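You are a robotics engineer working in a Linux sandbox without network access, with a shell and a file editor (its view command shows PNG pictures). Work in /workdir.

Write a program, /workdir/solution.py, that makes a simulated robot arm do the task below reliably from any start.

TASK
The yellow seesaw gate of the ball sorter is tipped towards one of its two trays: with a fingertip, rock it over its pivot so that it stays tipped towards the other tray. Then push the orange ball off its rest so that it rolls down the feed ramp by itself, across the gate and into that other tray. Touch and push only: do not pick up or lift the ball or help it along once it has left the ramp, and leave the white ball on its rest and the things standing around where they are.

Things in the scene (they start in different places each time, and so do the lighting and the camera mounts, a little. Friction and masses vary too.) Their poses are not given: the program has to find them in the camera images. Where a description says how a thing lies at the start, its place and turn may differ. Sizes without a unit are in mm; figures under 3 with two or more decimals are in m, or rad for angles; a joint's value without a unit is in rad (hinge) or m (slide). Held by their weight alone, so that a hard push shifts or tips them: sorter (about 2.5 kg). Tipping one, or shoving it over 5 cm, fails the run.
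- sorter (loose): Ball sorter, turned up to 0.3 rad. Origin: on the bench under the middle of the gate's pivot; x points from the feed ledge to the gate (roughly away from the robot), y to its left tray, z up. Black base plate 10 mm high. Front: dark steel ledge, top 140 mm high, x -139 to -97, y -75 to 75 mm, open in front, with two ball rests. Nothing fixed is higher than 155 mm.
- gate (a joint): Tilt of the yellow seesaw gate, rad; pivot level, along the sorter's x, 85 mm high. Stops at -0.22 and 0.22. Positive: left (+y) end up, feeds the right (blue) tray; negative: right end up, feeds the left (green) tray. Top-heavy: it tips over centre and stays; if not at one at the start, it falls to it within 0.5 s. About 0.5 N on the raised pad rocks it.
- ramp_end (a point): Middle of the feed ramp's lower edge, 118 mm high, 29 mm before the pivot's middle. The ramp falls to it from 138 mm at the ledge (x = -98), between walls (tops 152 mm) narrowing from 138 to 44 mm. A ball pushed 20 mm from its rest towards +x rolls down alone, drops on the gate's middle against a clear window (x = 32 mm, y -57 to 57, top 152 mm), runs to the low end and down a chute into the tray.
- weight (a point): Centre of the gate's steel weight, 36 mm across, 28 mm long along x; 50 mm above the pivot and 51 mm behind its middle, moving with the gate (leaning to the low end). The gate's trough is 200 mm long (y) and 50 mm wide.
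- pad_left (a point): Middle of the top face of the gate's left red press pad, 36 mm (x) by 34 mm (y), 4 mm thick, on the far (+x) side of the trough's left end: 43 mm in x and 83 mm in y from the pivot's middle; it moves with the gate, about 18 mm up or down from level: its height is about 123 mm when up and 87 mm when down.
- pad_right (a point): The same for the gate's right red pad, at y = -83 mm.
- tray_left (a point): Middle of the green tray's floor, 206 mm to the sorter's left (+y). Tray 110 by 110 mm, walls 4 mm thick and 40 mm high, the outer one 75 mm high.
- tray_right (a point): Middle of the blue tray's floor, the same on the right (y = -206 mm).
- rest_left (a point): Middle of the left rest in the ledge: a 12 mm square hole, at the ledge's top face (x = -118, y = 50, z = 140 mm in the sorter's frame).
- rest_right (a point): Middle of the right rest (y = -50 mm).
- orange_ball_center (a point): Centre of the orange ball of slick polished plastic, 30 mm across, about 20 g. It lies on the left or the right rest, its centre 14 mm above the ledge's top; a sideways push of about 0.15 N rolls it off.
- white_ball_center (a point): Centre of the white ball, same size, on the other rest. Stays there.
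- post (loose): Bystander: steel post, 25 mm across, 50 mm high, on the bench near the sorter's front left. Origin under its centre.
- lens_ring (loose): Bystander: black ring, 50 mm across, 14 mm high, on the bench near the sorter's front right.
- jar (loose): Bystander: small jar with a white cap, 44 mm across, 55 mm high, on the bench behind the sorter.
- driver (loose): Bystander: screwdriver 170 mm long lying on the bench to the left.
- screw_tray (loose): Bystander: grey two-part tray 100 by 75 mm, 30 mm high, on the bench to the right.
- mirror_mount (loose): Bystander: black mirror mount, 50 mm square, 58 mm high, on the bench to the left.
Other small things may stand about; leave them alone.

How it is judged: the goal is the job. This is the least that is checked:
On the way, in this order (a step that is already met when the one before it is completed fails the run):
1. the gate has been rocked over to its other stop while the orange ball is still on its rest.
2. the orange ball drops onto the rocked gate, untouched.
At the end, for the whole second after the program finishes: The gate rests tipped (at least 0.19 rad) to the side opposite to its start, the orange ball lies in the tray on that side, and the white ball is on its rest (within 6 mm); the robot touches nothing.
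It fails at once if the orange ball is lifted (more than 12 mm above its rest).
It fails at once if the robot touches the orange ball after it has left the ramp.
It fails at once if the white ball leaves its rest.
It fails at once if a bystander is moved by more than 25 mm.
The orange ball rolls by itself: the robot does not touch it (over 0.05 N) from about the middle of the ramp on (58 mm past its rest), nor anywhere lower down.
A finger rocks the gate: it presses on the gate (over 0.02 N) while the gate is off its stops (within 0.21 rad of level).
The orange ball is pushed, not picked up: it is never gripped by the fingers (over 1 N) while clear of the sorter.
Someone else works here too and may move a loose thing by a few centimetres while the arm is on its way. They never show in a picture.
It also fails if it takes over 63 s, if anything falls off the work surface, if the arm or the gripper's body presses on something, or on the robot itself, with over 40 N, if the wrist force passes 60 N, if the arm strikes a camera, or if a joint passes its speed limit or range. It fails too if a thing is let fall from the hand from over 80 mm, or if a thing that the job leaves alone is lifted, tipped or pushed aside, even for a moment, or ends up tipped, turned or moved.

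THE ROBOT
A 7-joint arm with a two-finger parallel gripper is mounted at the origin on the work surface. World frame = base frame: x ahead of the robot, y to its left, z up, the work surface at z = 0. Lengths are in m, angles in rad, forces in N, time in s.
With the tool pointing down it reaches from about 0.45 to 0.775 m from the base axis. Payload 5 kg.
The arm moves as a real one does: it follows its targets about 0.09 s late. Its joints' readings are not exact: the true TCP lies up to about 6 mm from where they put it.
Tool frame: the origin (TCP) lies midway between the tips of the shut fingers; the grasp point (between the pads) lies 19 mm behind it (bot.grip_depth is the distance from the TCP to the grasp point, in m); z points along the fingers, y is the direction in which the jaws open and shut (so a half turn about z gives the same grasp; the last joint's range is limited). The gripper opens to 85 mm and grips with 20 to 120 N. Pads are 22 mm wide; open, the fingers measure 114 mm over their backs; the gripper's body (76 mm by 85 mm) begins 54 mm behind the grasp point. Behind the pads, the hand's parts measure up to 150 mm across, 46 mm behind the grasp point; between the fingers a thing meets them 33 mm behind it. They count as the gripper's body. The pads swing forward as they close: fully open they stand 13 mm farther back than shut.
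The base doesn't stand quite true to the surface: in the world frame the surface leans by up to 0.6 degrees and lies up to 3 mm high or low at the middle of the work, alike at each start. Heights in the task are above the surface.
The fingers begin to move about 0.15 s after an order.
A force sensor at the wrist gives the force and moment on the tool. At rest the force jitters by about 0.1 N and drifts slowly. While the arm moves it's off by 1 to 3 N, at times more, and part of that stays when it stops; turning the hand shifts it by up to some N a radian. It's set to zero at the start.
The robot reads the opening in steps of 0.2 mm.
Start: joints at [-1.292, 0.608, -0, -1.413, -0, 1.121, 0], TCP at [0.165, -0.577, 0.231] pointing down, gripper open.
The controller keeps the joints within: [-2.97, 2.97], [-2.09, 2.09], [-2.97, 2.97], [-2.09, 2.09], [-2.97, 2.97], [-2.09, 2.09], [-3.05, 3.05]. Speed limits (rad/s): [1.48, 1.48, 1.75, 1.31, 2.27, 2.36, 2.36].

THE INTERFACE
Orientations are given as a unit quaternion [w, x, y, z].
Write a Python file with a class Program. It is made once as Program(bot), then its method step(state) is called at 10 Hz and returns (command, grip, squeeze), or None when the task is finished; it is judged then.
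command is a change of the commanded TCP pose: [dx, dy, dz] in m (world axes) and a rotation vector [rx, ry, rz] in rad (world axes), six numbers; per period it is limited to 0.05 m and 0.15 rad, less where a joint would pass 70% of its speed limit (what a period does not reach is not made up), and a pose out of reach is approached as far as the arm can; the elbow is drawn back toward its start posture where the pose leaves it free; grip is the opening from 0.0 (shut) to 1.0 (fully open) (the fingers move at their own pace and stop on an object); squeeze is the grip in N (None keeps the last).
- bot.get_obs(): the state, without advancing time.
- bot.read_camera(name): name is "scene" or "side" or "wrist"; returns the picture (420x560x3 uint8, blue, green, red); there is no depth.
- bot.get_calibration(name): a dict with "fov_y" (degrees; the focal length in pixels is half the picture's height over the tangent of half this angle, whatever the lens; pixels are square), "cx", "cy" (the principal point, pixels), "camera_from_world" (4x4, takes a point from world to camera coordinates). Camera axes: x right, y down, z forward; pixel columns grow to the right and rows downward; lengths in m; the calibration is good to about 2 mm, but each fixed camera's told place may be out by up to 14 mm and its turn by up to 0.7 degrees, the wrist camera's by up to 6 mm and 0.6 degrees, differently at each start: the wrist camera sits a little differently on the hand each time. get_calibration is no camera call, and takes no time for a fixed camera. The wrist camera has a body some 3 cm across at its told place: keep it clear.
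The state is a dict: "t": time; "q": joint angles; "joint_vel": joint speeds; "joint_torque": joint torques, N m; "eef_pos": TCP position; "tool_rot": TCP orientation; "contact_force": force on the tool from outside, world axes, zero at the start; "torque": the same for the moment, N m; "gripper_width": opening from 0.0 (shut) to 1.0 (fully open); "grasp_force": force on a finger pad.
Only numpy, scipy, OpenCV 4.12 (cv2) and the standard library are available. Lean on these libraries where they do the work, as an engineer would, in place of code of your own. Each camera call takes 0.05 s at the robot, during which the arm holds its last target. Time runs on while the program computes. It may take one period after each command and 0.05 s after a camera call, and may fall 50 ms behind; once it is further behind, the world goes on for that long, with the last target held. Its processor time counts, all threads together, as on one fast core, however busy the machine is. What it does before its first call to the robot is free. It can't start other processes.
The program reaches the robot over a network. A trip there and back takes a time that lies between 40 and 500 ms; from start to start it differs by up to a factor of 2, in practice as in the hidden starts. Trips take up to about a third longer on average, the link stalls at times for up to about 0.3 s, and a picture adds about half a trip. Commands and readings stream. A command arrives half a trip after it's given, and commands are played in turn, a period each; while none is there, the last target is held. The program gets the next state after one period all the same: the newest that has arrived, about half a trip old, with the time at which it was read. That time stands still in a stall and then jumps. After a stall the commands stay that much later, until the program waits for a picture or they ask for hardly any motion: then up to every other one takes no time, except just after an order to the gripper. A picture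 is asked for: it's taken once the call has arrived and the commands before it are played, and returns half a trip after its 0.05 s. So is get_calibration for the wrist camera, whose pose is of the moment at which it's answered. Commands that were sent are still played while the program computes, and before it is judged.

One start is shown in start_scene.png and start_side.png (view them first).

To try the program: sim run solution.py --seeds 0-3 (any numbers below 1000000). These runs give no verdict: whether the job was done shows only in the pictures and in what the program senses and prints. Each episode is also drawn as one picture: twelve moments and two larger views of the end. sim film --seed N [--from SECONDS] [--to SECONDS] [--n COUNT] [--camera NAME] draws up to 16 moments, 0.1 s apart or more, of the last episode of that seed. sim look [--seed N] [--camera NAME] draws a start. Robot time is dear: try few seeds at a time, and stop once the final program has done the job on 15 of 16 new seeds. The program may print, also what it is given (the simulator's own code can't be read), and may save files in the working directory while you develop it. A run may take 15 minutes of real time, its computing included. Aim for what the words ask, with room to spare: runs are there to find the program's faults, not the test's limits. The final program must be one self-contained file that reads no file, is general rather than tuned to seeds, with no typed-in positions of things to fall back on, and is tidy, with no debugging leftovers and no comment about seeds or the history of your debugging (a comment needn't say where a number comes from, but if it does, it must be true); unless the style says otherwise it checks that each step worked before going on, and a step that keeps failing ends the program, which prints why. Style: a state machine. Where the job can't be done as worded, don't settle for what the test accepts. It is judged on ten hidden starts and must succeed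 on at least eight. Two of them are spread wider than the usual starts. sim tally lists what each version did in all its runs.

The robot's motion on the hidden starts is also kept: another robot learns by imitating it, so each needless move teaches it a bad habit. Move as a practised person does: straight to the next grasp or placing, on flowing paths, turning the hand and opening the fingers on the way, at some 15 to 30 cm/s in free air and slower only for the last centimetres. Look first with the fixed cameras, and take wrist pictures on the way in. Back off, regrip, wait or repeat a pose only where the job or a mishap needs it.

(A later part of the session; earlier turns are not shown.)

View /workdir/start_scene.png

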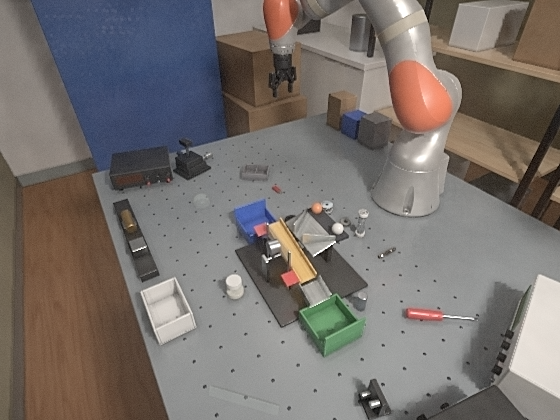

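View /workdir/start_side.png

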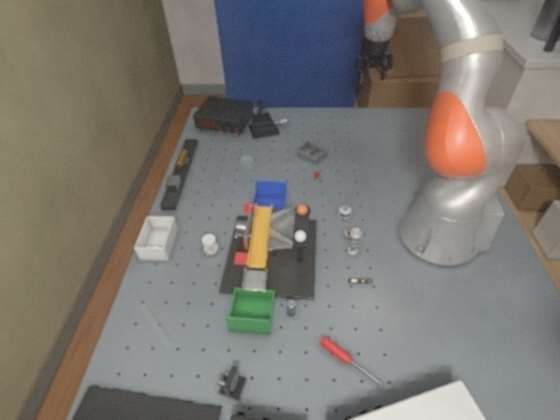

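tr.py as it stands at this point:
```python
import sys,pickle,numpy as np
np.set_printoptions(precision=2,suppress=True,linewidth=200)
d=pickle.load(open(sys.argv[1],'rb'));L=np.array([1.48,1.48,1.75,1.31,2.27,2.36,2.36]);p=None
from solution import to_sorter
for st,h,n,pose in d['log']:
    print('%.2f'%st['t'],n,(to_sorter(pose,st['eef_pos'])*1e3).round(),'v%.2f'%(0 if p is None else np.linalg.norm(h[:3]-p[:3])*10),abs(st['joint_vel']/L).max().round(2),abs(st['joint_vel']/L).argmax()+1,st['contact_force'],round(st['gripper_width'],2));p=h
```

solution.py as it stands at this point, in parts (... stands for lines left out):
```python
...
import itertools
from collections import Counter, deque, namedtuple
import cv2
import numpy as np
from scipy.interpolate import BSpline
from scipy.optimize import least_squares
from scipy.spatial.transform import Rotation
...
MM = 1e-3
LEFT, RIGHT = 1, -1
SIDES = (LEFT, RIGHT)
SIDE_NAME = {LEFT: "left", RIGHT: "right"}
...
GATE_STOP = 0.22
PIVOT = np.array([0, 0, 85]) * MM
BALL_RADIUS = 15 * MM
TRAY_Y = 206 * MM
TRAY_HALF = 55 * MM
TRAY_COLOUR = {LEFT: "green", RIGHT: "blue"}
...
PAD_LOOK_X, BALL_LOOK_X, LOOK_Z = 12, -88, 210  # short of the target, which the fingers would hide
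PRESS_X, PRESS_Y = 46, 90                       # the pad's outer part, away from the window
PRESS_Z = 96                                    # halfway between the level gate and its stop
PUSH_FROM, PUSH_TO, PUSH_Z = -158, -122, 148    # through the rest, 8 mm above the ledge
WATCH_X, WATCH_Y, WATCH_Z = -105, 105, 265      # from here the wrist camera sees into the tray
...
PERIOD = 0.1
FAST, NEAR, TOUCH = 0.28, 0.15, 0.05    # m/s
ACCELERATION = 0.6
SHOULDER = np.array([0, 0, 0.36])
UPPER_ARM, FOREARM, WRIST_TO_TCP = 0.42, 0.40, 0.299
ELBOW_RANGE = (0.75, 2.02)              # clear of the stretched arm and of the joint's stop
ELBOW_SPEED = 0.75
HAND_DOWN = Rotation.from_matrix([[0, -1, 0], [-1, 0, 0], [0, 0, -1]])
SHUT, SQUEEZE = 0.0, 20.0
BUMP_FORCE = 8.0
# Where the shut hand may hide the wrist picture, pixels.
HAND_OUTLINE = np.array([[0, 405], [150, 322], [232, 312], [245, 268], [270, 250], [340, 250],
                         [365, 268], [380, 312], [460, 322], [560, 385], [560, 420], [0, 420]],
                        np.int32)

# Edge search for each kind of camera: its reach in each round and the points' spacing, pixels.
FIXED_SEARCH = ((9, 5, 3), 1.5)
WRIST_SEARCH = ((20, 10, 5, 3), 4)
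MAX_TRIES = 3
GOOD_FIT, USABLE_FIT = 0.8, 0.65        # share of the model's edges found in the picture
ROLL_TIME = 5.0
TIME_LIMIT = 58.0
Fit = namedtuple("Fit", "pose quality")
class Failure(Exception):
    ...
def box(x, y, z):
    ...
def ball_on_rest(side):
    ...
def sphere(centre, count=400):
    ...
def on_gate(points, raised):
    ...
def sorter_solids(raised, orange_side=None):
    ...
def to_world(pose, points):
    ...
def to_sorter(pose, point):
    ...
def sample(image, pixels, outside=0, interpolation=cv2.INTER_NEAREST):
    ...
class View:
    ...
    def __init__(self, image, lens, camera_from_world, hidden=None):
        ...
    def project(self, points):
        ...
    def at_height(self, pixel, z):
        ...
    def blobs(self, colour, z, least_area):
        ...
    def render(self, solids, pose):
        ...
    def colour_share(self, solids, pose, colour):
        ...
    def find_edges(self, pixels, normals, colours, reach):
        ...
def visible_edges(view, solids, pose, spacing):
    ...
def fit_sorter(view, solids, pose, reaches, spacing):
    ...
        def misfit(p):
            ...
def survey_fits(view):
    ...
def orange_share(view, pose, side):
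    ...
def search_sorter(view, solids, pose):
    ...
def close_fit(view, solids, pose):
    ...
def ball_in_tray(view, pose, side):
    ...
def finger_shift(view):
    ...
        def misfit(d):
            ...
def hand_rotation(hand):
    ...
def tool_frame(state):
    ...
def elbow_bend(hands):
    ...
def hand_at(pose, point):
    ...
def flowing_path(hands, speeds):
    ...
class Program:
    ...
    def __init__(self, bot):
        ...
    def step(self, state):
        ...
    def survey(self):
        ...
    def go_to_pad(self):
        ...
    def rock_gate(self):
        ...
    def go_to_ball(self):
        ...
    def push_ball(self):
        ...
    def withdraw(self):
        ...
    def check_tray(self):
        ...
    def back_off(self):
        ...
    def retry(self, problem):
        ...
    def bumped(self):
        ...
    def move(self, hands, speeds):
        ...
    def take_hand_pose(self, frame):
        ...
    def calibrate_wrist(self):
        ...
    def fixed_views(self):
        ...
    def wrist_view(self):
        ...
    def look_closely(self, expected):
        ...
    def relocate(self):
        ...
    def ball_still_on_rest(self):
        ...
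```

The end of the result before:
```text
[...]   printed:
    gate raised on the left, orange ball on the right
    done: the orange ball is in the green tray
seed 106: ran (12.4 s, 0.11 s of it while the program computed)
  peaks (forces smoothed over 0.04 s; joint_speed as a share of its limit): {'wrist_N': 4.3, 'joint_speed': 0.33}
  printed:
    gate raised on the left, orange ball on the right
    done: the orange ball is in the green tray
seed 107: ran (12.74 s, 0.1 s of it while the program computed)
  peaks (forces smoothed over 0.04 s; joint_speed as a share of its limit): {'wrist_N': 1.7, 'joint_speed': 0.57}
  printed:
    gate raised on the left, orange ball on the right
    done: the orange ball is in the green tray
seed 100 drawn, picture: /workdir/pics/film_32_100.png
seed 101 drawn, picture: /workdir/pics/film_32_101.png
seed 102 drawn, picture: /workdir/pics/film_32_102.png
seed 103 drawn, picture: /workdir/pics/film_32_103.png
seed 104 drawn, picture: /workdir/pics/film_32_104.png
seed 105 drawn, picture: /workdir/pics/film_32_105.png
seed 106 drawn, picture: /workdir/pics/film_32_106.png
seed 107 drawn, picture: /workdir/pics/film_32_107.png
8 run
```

```bash
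cd /workdir; mv data/r_* old/; cat solution.py devtail.py > dev.py; sim run dev.py --seeds 105-106; for f in data/r_*; do echo $f; python3 tr.py $f | awk 'NR>5' | cut -c1-90; done
```

```text
seed 105: ran (12.93 s, 0.1 s of it while the program computed)
  peaks (forces smoothed over 0.04 s; joint_speed as a share of its limit): {'wrist_N': 3.57, 'joint_speed': 0.32}
  printed:
    gate raised on the left, orange ball on the right
       close [600.2 -58.6   4.  217.2] d [ 5.8  8.  -0.3  5.4] 0.97
       close [597.5 -59.8   2.4 219.8] d [-2.6 -1.3 -1.6  2.6] 0.9
    done: the orange ball is in the green tray
    data/r_1799217259_59754.pkl t 11.1 mount [ 4.7  0.4 -2.4] lean 0.0 q4 -1.87
seed 106: ran (12.35 s, 0.05 s of it while the program computed)
  peaks (forces smoothed over 0.04 s; joint_speed as a share of its limit): {'wrist_N': 4.3, 'joint_speed': 0.33}
  printed:
    gate raised on the left, orange ball on the right
       close [584.4 -48.3   3.7 213.2] d [-2.3  3.5  1.  -8.4] 0.96
       close [584.2 -49.9   2.3 210.6] d [-0.2 -1.6 -1.4 -2.6] 0.91
    done: the orange ball is in the green tray
    data/r_1799217259_58416.pkl t 10.9 mount [ 0.1  1.7 -3.2] lean 0.0 q4 -1.92
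seed 105 drawn, picture: /workdir/pics/film_34_105.png
seed 106 drawn, picture: /workdir/pics/film_34_106.png
2 run
data/r_1799217259_58416.pkl
0.81 rock_gate [-510. -412.  230.] v0.27 0.14 1 [-1.14 -1.13  0.17] 0.66
0.99 rock_gate [-493. -405.  232.] v0.28 0.01 4 [0.37 0.34 0.65] 0.33
1.09 rock_gate [-490. -403.  232.] v0.28 0.13 1 [-4.38 -2.66 -1.42] 0.14
1.19 rock_gate [-472. -394.  233.] v0.28 0.25 1 [-1.18  0.17  0.01] 0.0
1.29 rock_gate [-449. -382.  235.] v0.28 0.28 1 [-0.04  1.08  0.19] 0.0
1.39 rock_gate [-425. -369.  237.] v0.28 0.29 1 [-0.04 -1.58  0.07] 0.0
1.49 rock_gate [-401. -356.  238.] v0.28 0.29 1 [-0.6  -0.68  0.57] 0.0
1.59 rock_gate [-377. -341.  240.] v0.28 0.3 1 [-0.35 -1.02 -0.57] 0.0
1.69 rock_gate [-354. -326.  241.] v0.28 0.3 1 [1.12 0.59 0.61] 0.0
1.79 rock_gate [-331. -311.  241.] v0.28 0.3 1 [0.83 0.08 0.09] 0.0
1.89 rock_gate [-309. -295.  242.] v0.28 0.31 1 [-0.23 -0.29 -0.07] 0.0
1.99 rock_gate [-287. -278.  242.] v0.28 0.31 1 [0.18 1.05 0.11] 0.0
2.09 rock_gate [-265. -261.  242.] v0.28 0.31 1 [ 0.73  0.43 -0.12] 0.0
2.19 rock_gate [-244. -243.  242.] v0.28 0.32 1 [0.24 0.53 0.55] 0.0
2.29 rock_gate [-224. -225.  242.] v0.28 0.32 1 [-0.43  0.22 -0.76] 0.0
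2.39 rock_gate [-203. -206.  241.] v0.28 0.32 1 [ 0.4  0.3 -0.5] 0.0
2.49 rock_gate [-184. -187.  240.] v0.28 0.32 1 [-0.48 -1.03  0.52] 0.0
2.59 rock_gate [-165. -167.  239.] v0.28 0.32 1 [-0.31  0.42  0.48] 0.0
2.69 rock_gate [-146. -146.  237.] v0.28 0.33 1 [ 0.8  -0.14  0.3 ] 0.0
2.79 rock_gate [-128. -126.  236.] v0.28 0.33 1 [ 0.23 -0.98 -0.22] 0.0
2.89 rock_gate [-111. -104.  234.] v0.28 0.33 1 [-0.11  0.78  0.62] 0.0
2.99 rock_gate [-94. -83. 232.] v0.28 0.33 1 [ 0.24 -0.93  0.13] 0.0
3.09 rock_gate [-77. -61. 229.] v0.27 0.33 1 [ 1.18 -0.91  0.84] 0.0
3.19 rock_gate [-61. -38. 227.] v0.23 0.33 1 [-1.01 -0.23 -0.05] 0.0
3.29 rock_gate [-46. -15. 224.] v0.18 0.33 1 [0.39 0.16 0.62] 0.0
3.39 rock_gate [-31.   8. 221.] v0.12 0.32 1 [ 1.12 -0.47 -0.17] 0.0
3.44 rock_gate [-24.  19. 219.] v0.06 0.32 1 [ 0.68 -0.06 -0.92] 0.0
3.44 rock_gate [-24.  19. 219.] v0.02 0.32 1 [ 0.68 -0.06 -0.92] 0.0
3.44 go_to_ball [-23.  15. 218.] v0.01 0.32 1 [ 0.68 -0.06 -0.92] 0.0
4.16 go_to_ball [ 13.  79. 209.] v0.06 0.01 4 [ 0.02 -0.71 -0.04] 0.0
4.26 go_to_ball [ 14.  80. 209.] v0.11 0.05 4 [-0.81 -0.51  0.86] 0.0
4.36 go_to_ball [ 18.  81. 207.] v0.14 0.13 4 [-1.31 -1.34  1.46] 0.0
4.46 go_to_ball [ 26.  83. 202.] v0.13 0.18 4 [-0.42 -0.04  0.82] 0.0
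4.56 go_to_ball [ 35.  86. 194.] v0.14 0.19 2 [1.07 0.66 0.17] 0.0
4.66 go_to_ball [ 42.  89. 183.] v0.14 0.17 2 [1.11 0.36 0.45] 0.0
4.76 go_to_ball [ 45.  90. 169.] v0.12 0.14 2 [ 0.35 -0.48  0.44] 0.0
4.86 go_to_ball [ 46.  90. 156.] v0.10 0.12 2 [ 0.67 -0.09 -0.51] 0.0
4.96 go_to_ball [ 46.  90. 143.] v0.07 0.11 2 [ 0.41 -0.62  0.39] 0.0
5.06 go_to_ball [ 46.  90. 133.] v0.06 0.08 2 [ 0.54 -0.41 -0.22] 0.0
5.16 go_to_ball [ 46.  90. 125.] v0.05 0.07 2 [-0.39  0.63  0.7 ] 0.0
5.26 go_to_ball [ 46.  90. 119.] v0.05 0.06 2 [-0.52  0.89  0.47] 0.0
5.36 go_to_ball [ 46.  90. 113.] v0.05 0.05 2 [0.22 0.31 0.05] 0.0
5.46 go_to_ball [ 46.  90. 108.] v0.04 0.05 2 [-0.26  0.02 -0.26] 0.0
5.56 go_to_ball [ 46.  90. 103.] v0.01 0.05 2 [-0.54  0.43 -0.39] 0.0
5.66 push_ball [46. 90. 99.] v0.02 0.03 2 [-0.23  0.29 -0.22] 0.0
5.76 push_ball [46. 90. 97.] v0.06 0.01 3 [-0.04  0.4  -0.4 ] 0.0
5.86 push_ball [46. 90. 97.] v0.12 0.03 2 [-0.11  0.04 -0.35] 0.0
5.96 push_ball [ 46.  90. 102.] v0.17 0.08 2 [ 0.49  0.24 -1.68] 0.0
6.06 push_ball [ 46.  90. 112.] v0.19 0.13 2 [-0.35 -1.17 -1.53] 0.0
6.16 push_ball [ 46.  90. 128.] v0.14 0.16 2 [ 0.18 -0.7  -0.6 ] 0.0
6.26 push_ball [ 46.  90. 146.] v0.11 0.16 2 [-0.02 -0.83  0.65] 0.0
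6.36 push_ball [ 46.  90. 162.] v0.13 0.13 2 [1.03 0.78 0.72] 0.0
6.46 push_ball [ 44.  88. 173.] v0.19 0.12 2 [0.53 1.48 0.44] 0.0
6.56 push_ball [ 39.  83. 183.] v0.24 0.17 2 [ 0.68  1.62 -0.19] 0.0
6.66 push_ball [ 29.  72. 191.] v0.27 0.23 4 [0.41 1.46 0.75] 0.0
6.76 push_ball [ 14.  56. 198.] v0.28 0.3 4 [ 1.11  1.   -0.19] 0.0
6.86 push_ball [ -4.  38. 203.] v0.27 0.32 4 [0.07 0.37 0.84] 0.0
6.96 push_ball [-23.  18. 206.] v0.23 0.31 4 [0.51 0.31 0.77] 0.0
7.06 push_ball [-41.  -1. 208.] v0.18 0.27 4 [-0.33 -1.17  0.39] 0.0
7.16 push_ball [-58. -19. 209.] v0.12 0.22 1 [-1.59 -1.8  -0.32] 0.0
7.26 push_ball [-71. -33. 210.] v0.06 0.17 1 [-1.21 -0.85  0.37] 0.0
7.36 push_ball [-80. -42. 210.] v0.02 0.11 1 [-0.72 -0.67  0.79] 0.0
7.46 withdraw [-85. -46. 211.] v0.02 0.05 1 [ 0.08 -0.83  0.27] 0.0
7.67 withdraw [-87. -49. 211.] v0.06 0.01 4 [0.63 0.1  0.46] 0.0
7.78 withdraw [-89. -49. 211.] v0.12 0.06 4 [1.21 0.47 0.24] 0.0
7.88 withdraw [-93. -49. 210.] v0.15 0.16 4 [1.56 0.43 0.86] 0.0
7.97 withdraw [-103.  -49.  209.] v0.15 0.26 4 [0.64 0.46 0.48] 0.0
8.07 withdraw [-116.  -49.  206.] v0.14 0.31 4 [0.32 0.42 0.38] 0.0
8.18 withdraw [-130.  -50.  201.] v0.12 0.31 4 [0.47 0.45 0.93] 0.0
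8.28 withdraw [-143.  -50.  195.] v0.11 0.27 4 [-1.17  0.43  0.34] 0.0
8.38 withdraw [-153.  -50.  186.] v0.12 0.19 4 [-1.23 -0.07  0.25] 0.0
8.47 withdraw [-157.  -50.  175.] v0.09 0.13 6 [-0.91  0.03  0.65] 0.0
8.57 withdraw [-157.  -50.  164.] v0.05 0.14 2 [-0.56 -0.94 -1.43] 0.0
8.68 withdraw [-155.  -50.  154.] v0.06 0.12 2 [-0.51  0.02 -1.57] 0.0
8.78 withdraw [-152.  -50.  149.] v0.06 0.08 2 [-0.5  -0.44 -0.35] 0.0
8.88 withdraw [-146.  -50.  148.] v0.06 0.12 4 [-0.12  0.09  0.19] 0.0
8.97 withdraw [-140.  -50.  148.] v0.05 0.12 4 [ 0.04  0.45 -0.17] -0.0
9.07 withdraw [-134.  -50.  148.] v0.04 0.11 4 [-0.3  -0.24  0.4 ] 0.0
9.18 withdraw [-129.  -50.  148.] v0.01 0.1 4 [ 0.53 -0.25  0.39] 0.0
9.28 check_tray [-125.  -50.  148.] v0.01 0.07 4 [0.73 0.26 0.07] 0.0
9.38 check_tray [-123.  -50.  148.] v0.06 0.03 4 [ 0.28 -0.06 -0.  ] 0.0
9.47 check_tray [-122.  -50.  149.] v0.11 0.03 2 [ 0.16 -0.37 -0.85] 0.0
9.57 check_tray [-122.  -50.  154.] v0.16 0.08 2 [-0.2  -0.19 -1.17] 0.0
9.68 check_tray [-122.  -48.  163.] v0.21 0.14 2 [ 0.3  -1.34 -1.85] 0.0
9.78 check_tray [-121.  -44.  177.] v0.23 0.2 2 [-0.47 -0.28 -1.36] 0.0
9.88 check_tray [-120.  -36.  195.] v0.26 0.23 2 [ 0.35 -2.22 -0.55] 0.0
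9.97 check_tray [-119.  -22.  212.] v0.27 0.23 2 [-0.1  -1.75  1.2 ] 0.0
10.07 check_tray [-117.   -3.  228.] v0.26 0.24 1 [ 0.9  -0.52  1.01] 0.0
10.18 check_tray [-114.   20.  240.] v0.22 0.27 1 [0.44 0.79 0.66] 0.0
10.28 check_tray [-111.   44.  250.] v0.16 0.26 1 [-0.12  1.38  1.15] 0.0
10.38 check_tray [-109.   66.  257.] v0.11 0.23 1 [ 0.03 -0.32  1.34] 0.0
10.47 check_tray [-107.   83.  261.] v0.06 0.17 1 [-0.43  1.3   1.25] 0.0
10.57 check_tray [-106.   95.  263.] v0.01 0.11 1 [-0.22  1.57  0.67] 0.0
10.68 check_tray [-105.  102.  264.] v0.00 0.06 1 [-0.02  0.76  0.85] 0.0
10.90 None [-105.  105.  265.] v0.00 0.0 1 [ 0.18 -0.07 -0.06] 0.0
data/r_1799217259_59754.pkl
1.02 rock_gate [-502. -397.  229.] v0.27 0.17 1 [-0.3  -1.21 -0.55] 0.56
1.12 rock_gate [-486. -390.  231.] v0.27 0.22 1 [ 0.17 -0.42 -0.67] 0.39
1.23 rock_gate [-462. -378.  233.] v0.27 0.27 1 [ 1.08  0.66 -1.18] 0.19
1.32 rock_gate [-438. -366.  235.] v0.27 0.29 1 [-1.18  0.45  0.59] 0.01
1.43 rock_gate [-414. -353.  236.] v0.27 0.29 1 [-0.15 -0.28  0.07] 0.0
1.52 rock_gate [-393. -340.  238.] v0.27 0.29 1 [ 0.67 -0.67  0.34] 0.0
1.62 rock_gate [-367. -325.  239.] v0.27 0.3 1 [-0.98 -0.03  0.82] 0.0
1.73 rock_gate [-344. -310.  240.] v0.27 0.3 1 [ 0.27 -0.55 -0.16] 0.0
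1.82 rock_gate [-322. -295.  240.] v0.27 0.3 1 [ 0.42 -0.36 -0.57] 0.0
1.93 rock_gate [-300. -279.  241.] v0.27 0.3 1 [-0.88  0.05 -0.31] 0.0
2.02 rock_gate [-278. -262.  241.] v0.27 0.31 1 [-0.76 -0.03  0.36] 0.0
2.12 rock_gate [-257. -245.  241.] v0.27 0.31 1 [ 0.38 -0.4   0.21] 0.0
2.22 rock_gate [-237. -229.  241.] v0.27 0.31 1 [ 0.47 -0.33  0.76] 0.0
2.33 rock_gate [-215. -209.  240.] v0.27 0.32 1 [ 0.29 -1.5   0.14] 0.0
2.42 rock_gate [-195. -190.  240.] v0.27 0.32 1 [-0.11 -1.12  0.01] 0.0
2.52 rock_gate [-176. -171.  239.] v0.27 0.32 1 [-0.51  0.82 -0.29] 0.0
2.62 rock_gate [-159. -153.  237.] v0.27 0.32 1 [-0.32  0.7   0.8 ] 0.0
2.73 rock_gate [-139. -131.  236.] v0.27 0.32 1 [-0.45 -1.1   0.15] 0.0
2.82 rock_gate [-122. -112.  234.] v0.27 0.32 1 [ 0.18 -0.87  0.09] 0.0
2.92 rock_gate [-103.  -90.  232.] v0.27 0.32 1 [ 0.49 -0.4   0.56] 0.0
3.02 rock_gate [-86. -68. 230.] v0.27 0.32 1 [-0.14 -0.89 -0.26] 0.0
3.12 rock_gate [-70. -46. 227.] v0.27 0.32 1 [ 0.09 -0.74 -0.86] 0.0
3.23 rock_gate [-54. -24. 225.] v0.27 0.32 1 [ 0.72 -1.08  0.2 ] 0.0
3.33 rock_gate [-39.  -2. 222.] v0.23 0.32 1 [ 0.92 -0.63  0.99] 0.0
3.42 rock_gate [-25.  21. 219.] v0.17 0.31 1 [0.58 0.4  0.67] 0.0
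3.52 rock_gate [-12.  42. 216.] v0.12 0.27 1 [0.06 1.   0.3 ] 0.0
3.62 rock_gate [ -2.  59. 214.] v0.06 0.21 1 [ 0.69  0.98 -1.15] 0.0
3.73 rock_gate [  5.  71. 212.] v0.02 0.15 1 [ 0.82  0.61 -0.43] 0.0
3.82 go_to_ball [  2.  72. 211.] v0.01 0.09 1 [ 0.21  0.26 -0.56] 0.0
4.14 go_to_ball [  5.  76. 210.] v0.05 0.0 2 [-0.16 -0.19 -0.27] 0.0
4.24 go_to_ball [  6.  77. 210.] v0.11 0.03 4 [-0.44 -0.25 -0.04] 0.0
4.33 go_to_ball [  8.  77. 209.] v0.14 0.09 4 [-0.34 -0.29  0.59] 0.0
4.44 go_to_ball [ 16.  80. 206.] v0.14 0.19 4 [-0.98 -0.39  0.7 ] 0.0
4.54 go_to_ball [ 26.  83. 200.] v0.12 0.22 4 [ 0.57 -0.14  0.29] 0.0
4.64 go_to_ball [ 35.  86. 192.] v0.13 0.19 2 [0.86 0.71 0.46] 0.0
4.74 go_to_ball [ 42.  89. 181.] v0.13 0.16 2 [ 1.37 -0.32  0.12] 0.0
4.84 go_to_ball [ 45.  90. 169.] v0.12 0.13 2 [ 0.12  0.4  -0.01] 0.0
4.93 go_to_ball [ 46.  90. 157.] v0.09 0.12 2 [-0.42  0.04  0.16] 0.0
5.04 go_to_ball [ 46.  90. 144.] v0.07 0.1 2 [-0.04  0.63 -0.47] 0.0
5.14 go_to_ball [ 46.  90. 133.] v0.06 0.08 2 [ 0.25  0.94 -0.2 ] 0.0
5.24 go_to_ball [ 46.  90. 126.] v0.05 0.06 2 [ 0.44 -0.26 -0.17] 0.0
5.34 go_to_ball [ 46.  90. 119.] v0.05 0.06 2 [-0.24  0.15  0.13] 0.0
5.44 go_to_ball [ 46.  90. 114.] v0.05 0.05 2 [-0.63 -0.15  0.33] 0.0
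5.54 go_to_ball [ 46.  90. 108.] v0.04 0.05 2 [ 0.06 -0.43 -0.01] 0.0
5.64 go_to_ball [ 46.  90. 104.] v0.01 0.05 2 [ 0.63  0.09 -0.5 ] 0.0
5.74 push_ball [46. 90. 99.] v0.02 0.04 2 [ 0.26  0.08 -0.13] 0.0
5.84 push_ball [46. 90. 97.] v0.06 0.01 2 [ 0.22 -0.19 -0.55] 0.0
5.94 push_ball [46. 90. 97.] v0.12 0.01 2 [-0.01 -0.03 -0.6 ] 0.0
6.04 push_ball [ 46.  90. 101.] v0.17 0.06 2 [-0.48  0.15 -0.67] 0.0
6.14 push_ball [ 46.  90. 109.] v0.19 0.11 2 [ 0.02 -0.1  -0.41] 0.0
6.23 push_ball [ 46.  90. 122.] v0.14 0.16 2 [-0.55  0.1  -0.55] 0.0
6.34 push_ball [ 46.  90. 142.] v0.11 0.17 2 [-0.02 -0.13 -0.2 ] 0.0
6.44 push_ball [ 46.  90. 158.] v0.13 0.13 2 [-0.17  1.01  1.62] 0.0
6.53 push_ball [ 45.  89. 170.] v0.19 0.11 2 [0.24 0.08 0.12] 0.0
6.64 push_ball [ 41.  84. 181.] v0.24 0.15 2 [0.43 0.73 0.79] 0.0
6.74 push_ball [ 32.  75. 189.] v0.27 0.2 4 [1.21 1.51 0.77] 0.0
6.84 push_ball [ 18.  61. 196.] v0.28 0.29 4 [0.25 0.3  0.69] 0.0
6.94 push_ball [  1.  43. 202.] v0.27 0.32 4 [ 0.13 -0.34  0.18] 0.0
7.04 push_ball [-18.  23. 206.] v0.23 0.31 4 [-0.32  1.14  0.93] 0.0
7.14 push_ball [-37.   3. 208.] v0.18 0.28 4 [ 0.78 -0.95  0.44] 0.0
7.24 push_ball [-54. -15. 209.] v0.12 0.24 1 [ 0.43 -1.07 -0.75] 0.0
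7.34 push_ball [-68. -30. 210.] v0.06 0.19 1 [ 0.49 -1.64  0.06] 0.0
7.44 push_ball [-78. -40. 210.] v0.02 0.13 1 [ 0.12 -1.23  1.02] 0.0
7.54 withdraw [-82. -46. 212.] v0.01 0.07 1 [-0.68 -0.48  0.23] 0.0
7.85 withdraw [-85. -49. 212.] v0.05 0.0 3 [ 0.39 -0.12 -0.07] 0.0
7.96 withdraw [-86. -49. 211.] v0.11 0.03 4 [ 0.85 -0.04  0.17] 0.0
8.06 withdraw [-89. -49. 211.] v0.14 0.12 4 [1.   0.55 0.45] 0.0
8.16 withdraw [-97. -49. 210.] v0.14 0.22 4 [ 1.13 -0.34  0.29] 0.0
8.26 withdraw [-109.  -49.  207.] v0.14 0.29 4 [ 0.04  0.62 -0.75] 0.0
8.35 withdraw [-121.  -50.  204.] v0.13 0.3 4 [ 0.21 -0.05 -0.55] 0.0
8.45 withdraw [-134.  -50.  199.] v0.11 0.3 4 [-0.01  0.16  0.1 ] 0.0
8.56 withdraw [-147.  -50.  192.] v0.11 0.25 4 [ 0.07 -0.5   0.51] 0.0
8.65 withdraw [-154.  -50.  184.] v0.11 0.16 4 [-0.66  0.04  0.  ] 0.0
8.76 withdraw [-157.  -50.  173.] v0.07 0.12 6 [-0.7  -1.29  0.57] 0.0
8.86 withdraw [-157.  -50.  162.] v0.05 0.14 2 [0.05 0.29 0.49] 0.0
8.96 withdraw [-155.  -50.  153.] v0.06 0.11 2 [ 0.15  0.11 -0.64] 0.0
9.06 withdraw [-151.  -50.  149.] v0.06 0.08 4 [ 0.3  -0.61 -0.57] 0.0
9.16 withdraw [-146.  -50.  148.] v0.05 0.12 4 [ 0.09 -0.29 -0.34] 0.0
9.26 withdraw [-140.  -50.  148.] v0.05 0.12 4 [-0.21 -0.41  0.04] -0.0
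9.36 withdraw [-135.  -50.  148.] v0.04 0.11 4 [0.71 0.2  0.42] 0.0
9.45 withdraw [-130.  -50.  148.] v0.01 0.1 4 [ 0.97  0.75 -0.23] 0.0
9.55 check_tray [-126.  -50.  148.] v0.01 0.08 4 [ 0.12  0.29 -0.24] 0.0
9.66 check_tray [-123.  -50.  148.] v0.06 0.03 4 [ 0.29 -0.31 -0.44] 0.0
9.76 check_tray [-122.  -50.  149.] v0.11 0.02 2 [ 0.24 -0.56 -0.28] 0.0
9.86 check_tray [-122.  -50.  152.] v0.16 0.06 2 [ 0.07  0.1  -0.65] 0.0
9.96 check_tray [-122.  -49.  160.] v0.21 0.12 2 [ 0.52 -0.4  -0.76] 0.0
10.06 check_tray [-122.  -46.  174.] v0.23 0.18 2 [ 0.53 -0.6  -0.17] 0.0
10.16 check_tray [-121.  -39.  190.] v0.26 0.22 2 [ 0.88 -0.39 -0.08] 0.0
10.26 check_tray [-119.  -26.  208.] v0.27 0.23 2 [ 0.23 -0.49  0.09] 0.0
10.35 check_tray [-117.  -10.  223.] v0.26 0.22 1 [ 0.12 -0.32  0.67] 0.0
10.43 check_tray [-115.    8.  234.] v0.22 0.25 1 [0.31 0.5  0.42] 0.0
10.56 check_tray [-112.   38.  248.] v0.16 0.25 1 [0.57 3.18 1.36] 0.0
10.66 check_tray [-110.   55.  254.] v0.11 0.2 1 [-0.35 -2.27 -0.81] 0.0
10.76 check_tray [-108.   73.  259.] v0.06 0.2 1 [-0.17  0.3  -0.22] 0.0
10.86 check_tray [-107.   88.  262.] v0.01 0.14 1 [ 0.29  0.46 -0.56] 0.0
10.96 check_tray [-106.   98.  264.] v0.00 0.09 1 [-0.18  0.96  0.24] 0.0
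11.12 None [-105.  105.  265.] v0.00 0.02 1 [-0.02  0.46 -0.04] 0.0
```

```bash
cd /workdir; sed -i 's/^BUMP_FORCE = 8.0/BUMP_FORCE = 12.0                       # above the jolt of a stalled link/' solution.py; sim run solution.py --seeds 200-207 | grep -v drawn; sim run solution.py --seeds 208-215 | grep -v drawn; ls pics | tail -20
```

```text
seed 200: ran (13.01 s, 0.1 s of it while the program computed)
  peaks (forces smoothed over 0.04 s; joint_speed as a share of its limit): {'wrist_N': 1.44, 'joint_speed': 0.54}
  printed:
    gate raised on the left, orange ball on the left
    done: the orange ball is in the green tray
seed 201: ran (12.5 s, 0.1 s of it while the program computed)
  peaks (forces smoothed over 0.04 s; joint_speed as a share of its limit): {'wrist_N': 3.24, 'joint_speed': 0.51}
  printed:
    gate raised on the right, orange ball on the left
    done: the orange ball is in the blue tray
seed 202: ran (13.01 s, 0.11 s of it while the program computed)
  peaks (forces smoothed over 0.04 s; joint_speed as a share of its limit): {'wrist_N': 1.55, 'joint_speed': 0.56}
  printed:
    gate raised on the left, orange ball on the right
    done: the orange ball is in the green tray
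seed 203: ran (11.78 s, 0.1 s of it while the program computed)
  peaks (forces smoothed over 0.04 s; joint_speed as a share of its limit): {'wrist_N': 1.7, 'joint_speed': 0.57}
  printed:
    gate raised on the right, orange ball on the left
    done: the orange ball is in the blue tray
seed 204: ran (12.46 s, 0.1 s of it while the program computed)
  peaks (forces smoothed over 0.04 s; joint_speed as a share of its limit): {'wrist_N': 1.69, 'joint_speed': 0.34}
  printed:
    gate raised on the right, orange ball on the left
    done: the orange ball is in the blue tray
seed 205: ran (12.08 s, 0.11 s of it while the program computed)
  peaks (forces smoothed over 0.04 s; joint_speed as a share of its limit): {'wrist_N': 5.17, 'joint_speed': 0.54}
  printed:
    gate raised on the right, orange ball on the right
    done: the orange ball is in the blue tray
seed 206: ran (11.87 s, 0.1 s of it while the program computed)
  peaks (forces smoothed over 0.04 s; joint_speed as a share of its limit): {'wrist_N': 1.48, 'joint_speed': 0.55}
  printed:
    gate raised on the right, orange ball on the right
    done: the orange ball is in the blue tray
seed 207: ran (12.37 s, 0.05 s of it while the program computed)
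  peaks (forces smoothed over 0.04 s; joint_speed as a share of its limit): {'wrist_N': 1.69, 'joint_speed': 0.48}
  printed:
    gate raised on the left, orange ball on the right
    done: the orange ball is in the green tray
8 run
seed 208: ran (12.37 s, 0.05 s of it while the program computed)
  peaks (forces smoothed over 0.04 s; joint_speed as a share of its limit): {'wrist_N': 1.66, 'joint_speed': 0.54}
  printed:
    gate raised on the right, orange ball on the right
    done: the orange ball is in the blue tray
seed 209: ran (12.3 s, 0.1 s of it while the program computed)
  peaks (forces smoothed over 0.04 s; joint_speed as a share of its limit): {'wrist_N': 1.69, 'joint_speed': 0.57}
  printed:
    gate raised on the right, orange ball on the right
    done: the orange ball is in the blue tray
seed 210: ran (13.0 s, 0.1 s of it while the program computed)
  peaks (forces smoothed over 0.04 s; joint_speed as a share of its limit): {'wrist_N': 1.69, 'joint_speed': 0.49}
  printed:
    gate raised on the left, orange ball on the right
    done: the orange ball is in the green tray
seed 211: ran (12.57 s, 0.1 s of it while the program computed)
  peaks (forces smoothed over 0.04 s; joint_speed as a share of its limit): {'wrist_N': 5.07, 'joint_speed': 0.56}
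  printed:
    gate raised on the left, orange ball on the left
    done: the orange ball is in the green tray
seed 212: ran (13.03 s, 0.1 s of it while the program computed)
  peaks (forces smoothed over 0.04 s; joint_speed as a share of its limit): {'wrist_N': 1.67, 'joint_speed': 0.52}
  printed:
    gate raised on the left, orange ball on the right
    done: the orange ball is in the green tray
seed 213: ran (12.44 s, 0.1 s of it while the program computed)
  peaks (forces smoothed over 0.04 s; joint_speed as a share of its limit): {'wrist_N': 1.51, 'joint_speed': 0.54}
  printed:
    gate raised on the left, orange ball on the right
    done: the orange ball is in the green tray
seed 214: ran (12.68 s, 0.11 s of it while the program computed)
  peaks (forces smoothed over 0.04 s; joint_speed as a share of its limit): {'wrist_N': 2.52, 'joint_speed': 0.34}
  printed:
    gate raised on the left, orange ball on the right
    done: the orange ball is in the green tray
seed 215: ran (12.55 s, 0.11 s of it while the program computed)
  peaks (forces smoothed over 0.04 s; joint_speed as a share of its limit): {'wrist_N': 1.43, 'joint_speed': 0.53}
  printed:
    gate raised on the left, orange ball on the left
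    done: the orange ball is in the green tray
8 run
film_42_200.png
film_42_201.png
film_42_202.png
film_42_203.png
film_42_204.png
film_42_205.png
film_42_206.png
film_42_207.png
film_50_208.png
film_50_209.png
film_50_210.png
film_50_211.png
film_50_212.png
film_50_213.png
film_50_214.png
film_50_215.png
look_1.png
look_2.png
part_0_1.png
part_1_0.png
```

```bash
cd /workdir; python3 -c "
import cv2,glob,numpy as np
I=[cv2.imread(f)[675:] for f in sorted(glob.glob('pics/film_42_*')+glob.glob('pics/film_50_*'))]
I=[np.hstack([cv2.resize(i[:,:600],(320,240)),cv2.resize(i[140:350,730:980],(286,240))]) for i in I]
cv2.imwrite('z.png',np.vstack([np.hstack(I[k:k+3]+[I[0]*0]*(3-len(I[k:k+3]))) for k in range(0,16,3)]))"; sim tally
```

View /workdir/z.png

```text
version 1, probe.py: 8 runs, on seeds 0-7; peak wrist force 0 N, highest fall 0 mm, largest shift of a thing to be left alone 0 mm
version 2, probe2.py: 2 runs, on seeds 0-1; peak wrist force 1 N, highest fall 0 mm, largest shift of a thing to be left alone 0 mm
version 3, dev.py: 2 runs, on seeds 0-1; peak wrist force 2 N, highest fall 0 mm, largest shift of a thing to be left alone 0 mm
version 4, dev.py: 2 runs, on seeds 0-1; peak wrist force 2 N, highest fall 36 mm, largest shift of a thing to be left alone 0 mm
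version 5, dev.py: 6 runs, on seeds 2-7; peak wrist force 2 N, highest fall 78 mm, largest shift of a thing to be left alone 0 mm
version 6, dev_t.py: 2 runs, on seeds 4,6; peak wrist force 21 N, highest fall 0 mm, largest shift of a thing to be left alone 0 mm
version 7, dev_s.py: 2 runs, on seeds 0-1; peak wrist force 2 N, highest fall 59 mm, largest shift of a thing to be left alone 0 mm
version 8, solution.py: 8 runs, on seeds 100-107; peak wrist force 4 N, highest fall 98 mm, largest shift of a thing to be left alone 0 mm
version 9, dev.py: 2 runs, on seeds 105-106; peak wrist force 4 N, highest fall 98 mm, largest shift of a thing to be left alone 0 mm
version 10, solution.py as it stands: 16 runs, on seeds 200-215; peak wrist force 5 N, highest fall 86 mm, largest shift of a thing to be left alone 0 mm
```

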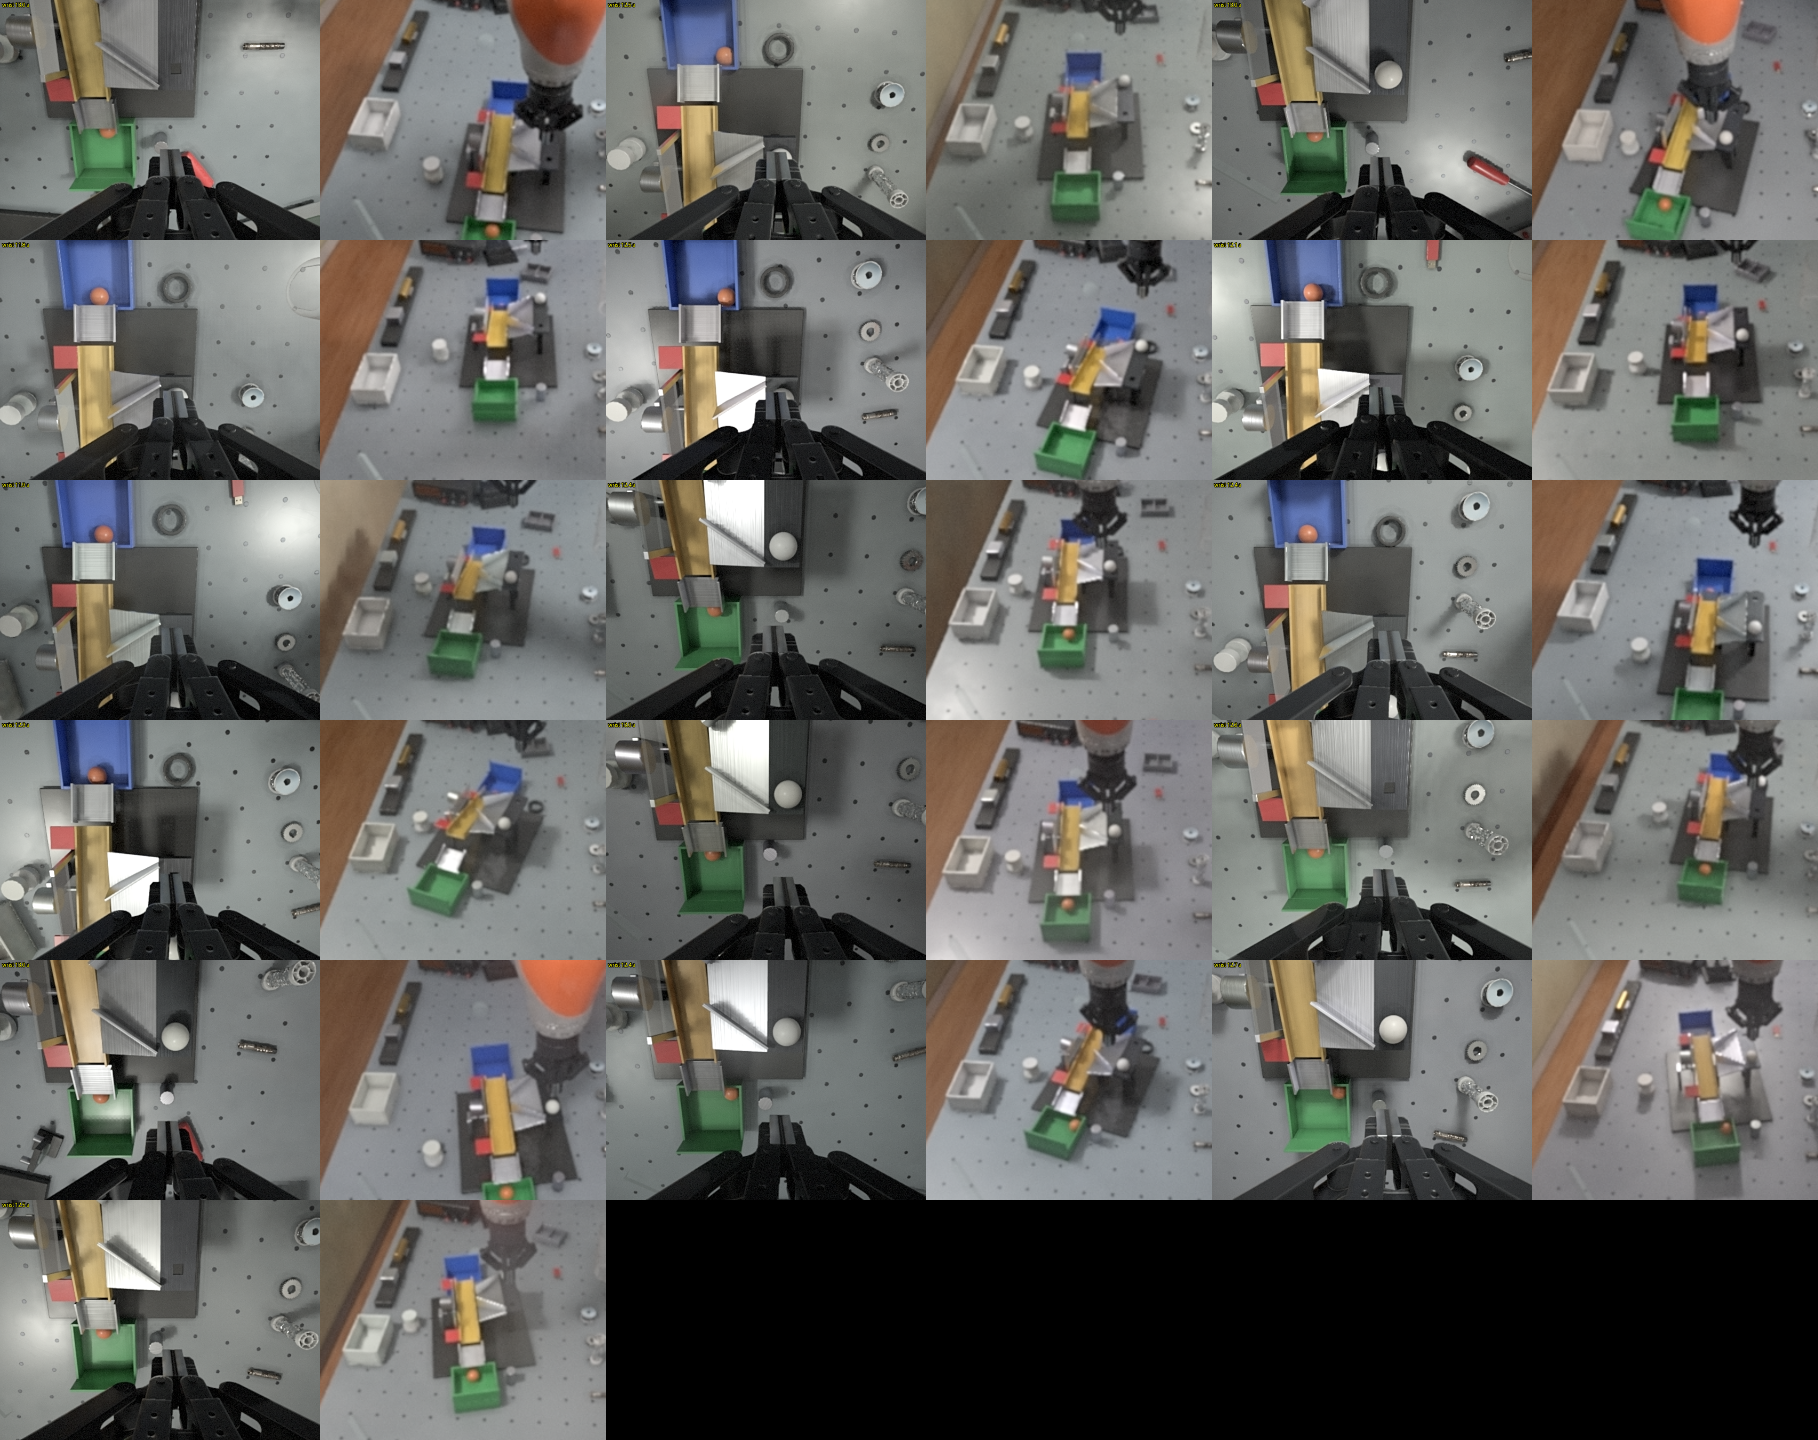

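```bash
cd /workdir; for s in "105 9.3 10.8" "106 9.0 10.5"; do set -- $s; sim film --seed $1 --from $2 --to $3 --n 16 --camera scene; done
python3 -c "
import cv2,glob,os,numpy as np
R=[]
for f in sorted(glob.glob('pics/part_*_10[56].png')):
    im=cv2.imread(f);T=[im[225*(k//4):225*(k//4+1),300*(k%4):300*(k%4+1)] for k in range(16)]
    T=[cv2.resize(t[80:175,95:190],None,fx=3.4,fy=3.4,interpolation=cv2.INTER_CUBIC) for t in T[1:13]]
    R+=[np.hstack(T[:6]),np.hstack(T[6:])]
cv2.imwrite('z.png',np.vstack(R))"
```

View /workdir/z.png

```text
picture: /workdir/pics/part_2_105.png
picture: /workdir/pics/part_3_106.png
```

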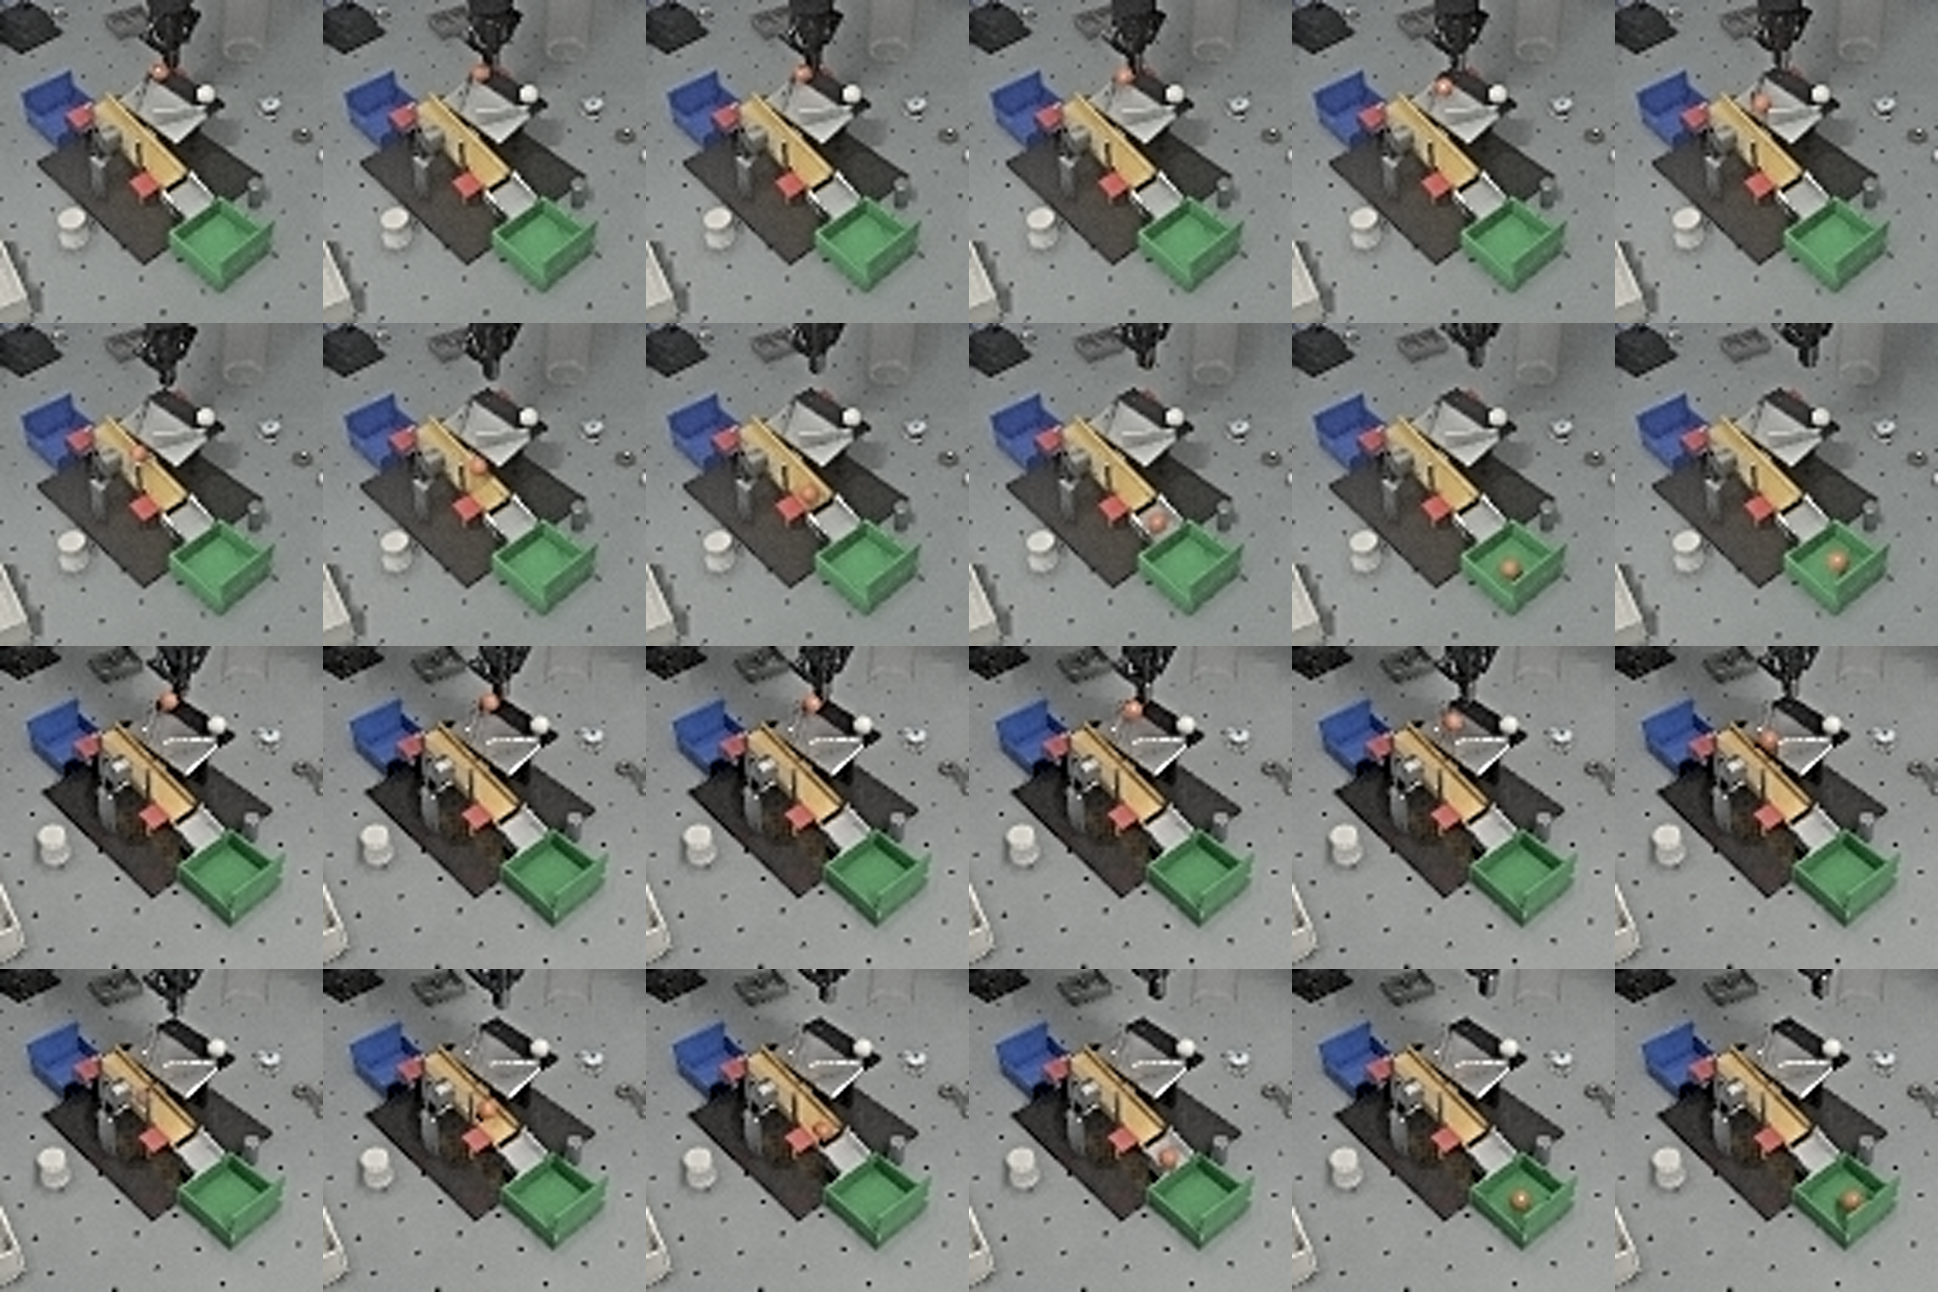

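```bash
cd /workdir; mkdir -p scratch; mv data old dev*.py probe*.py t[0-9].py tr.py v.py vis.py ov.py show.py stress.py touch.py z*.png scratch/; rm -rf __pycache__; ls; sim tally | tail -1
```

```text
pics
scratch
solution.py
start_scene.png
start_side.png
version 10, solution.py as it stands: 16 runs, on seeds 200-215; peak wrist force 5 N, highest fall 86 mm, largest shift of a thing to be left alone 0 mm
```

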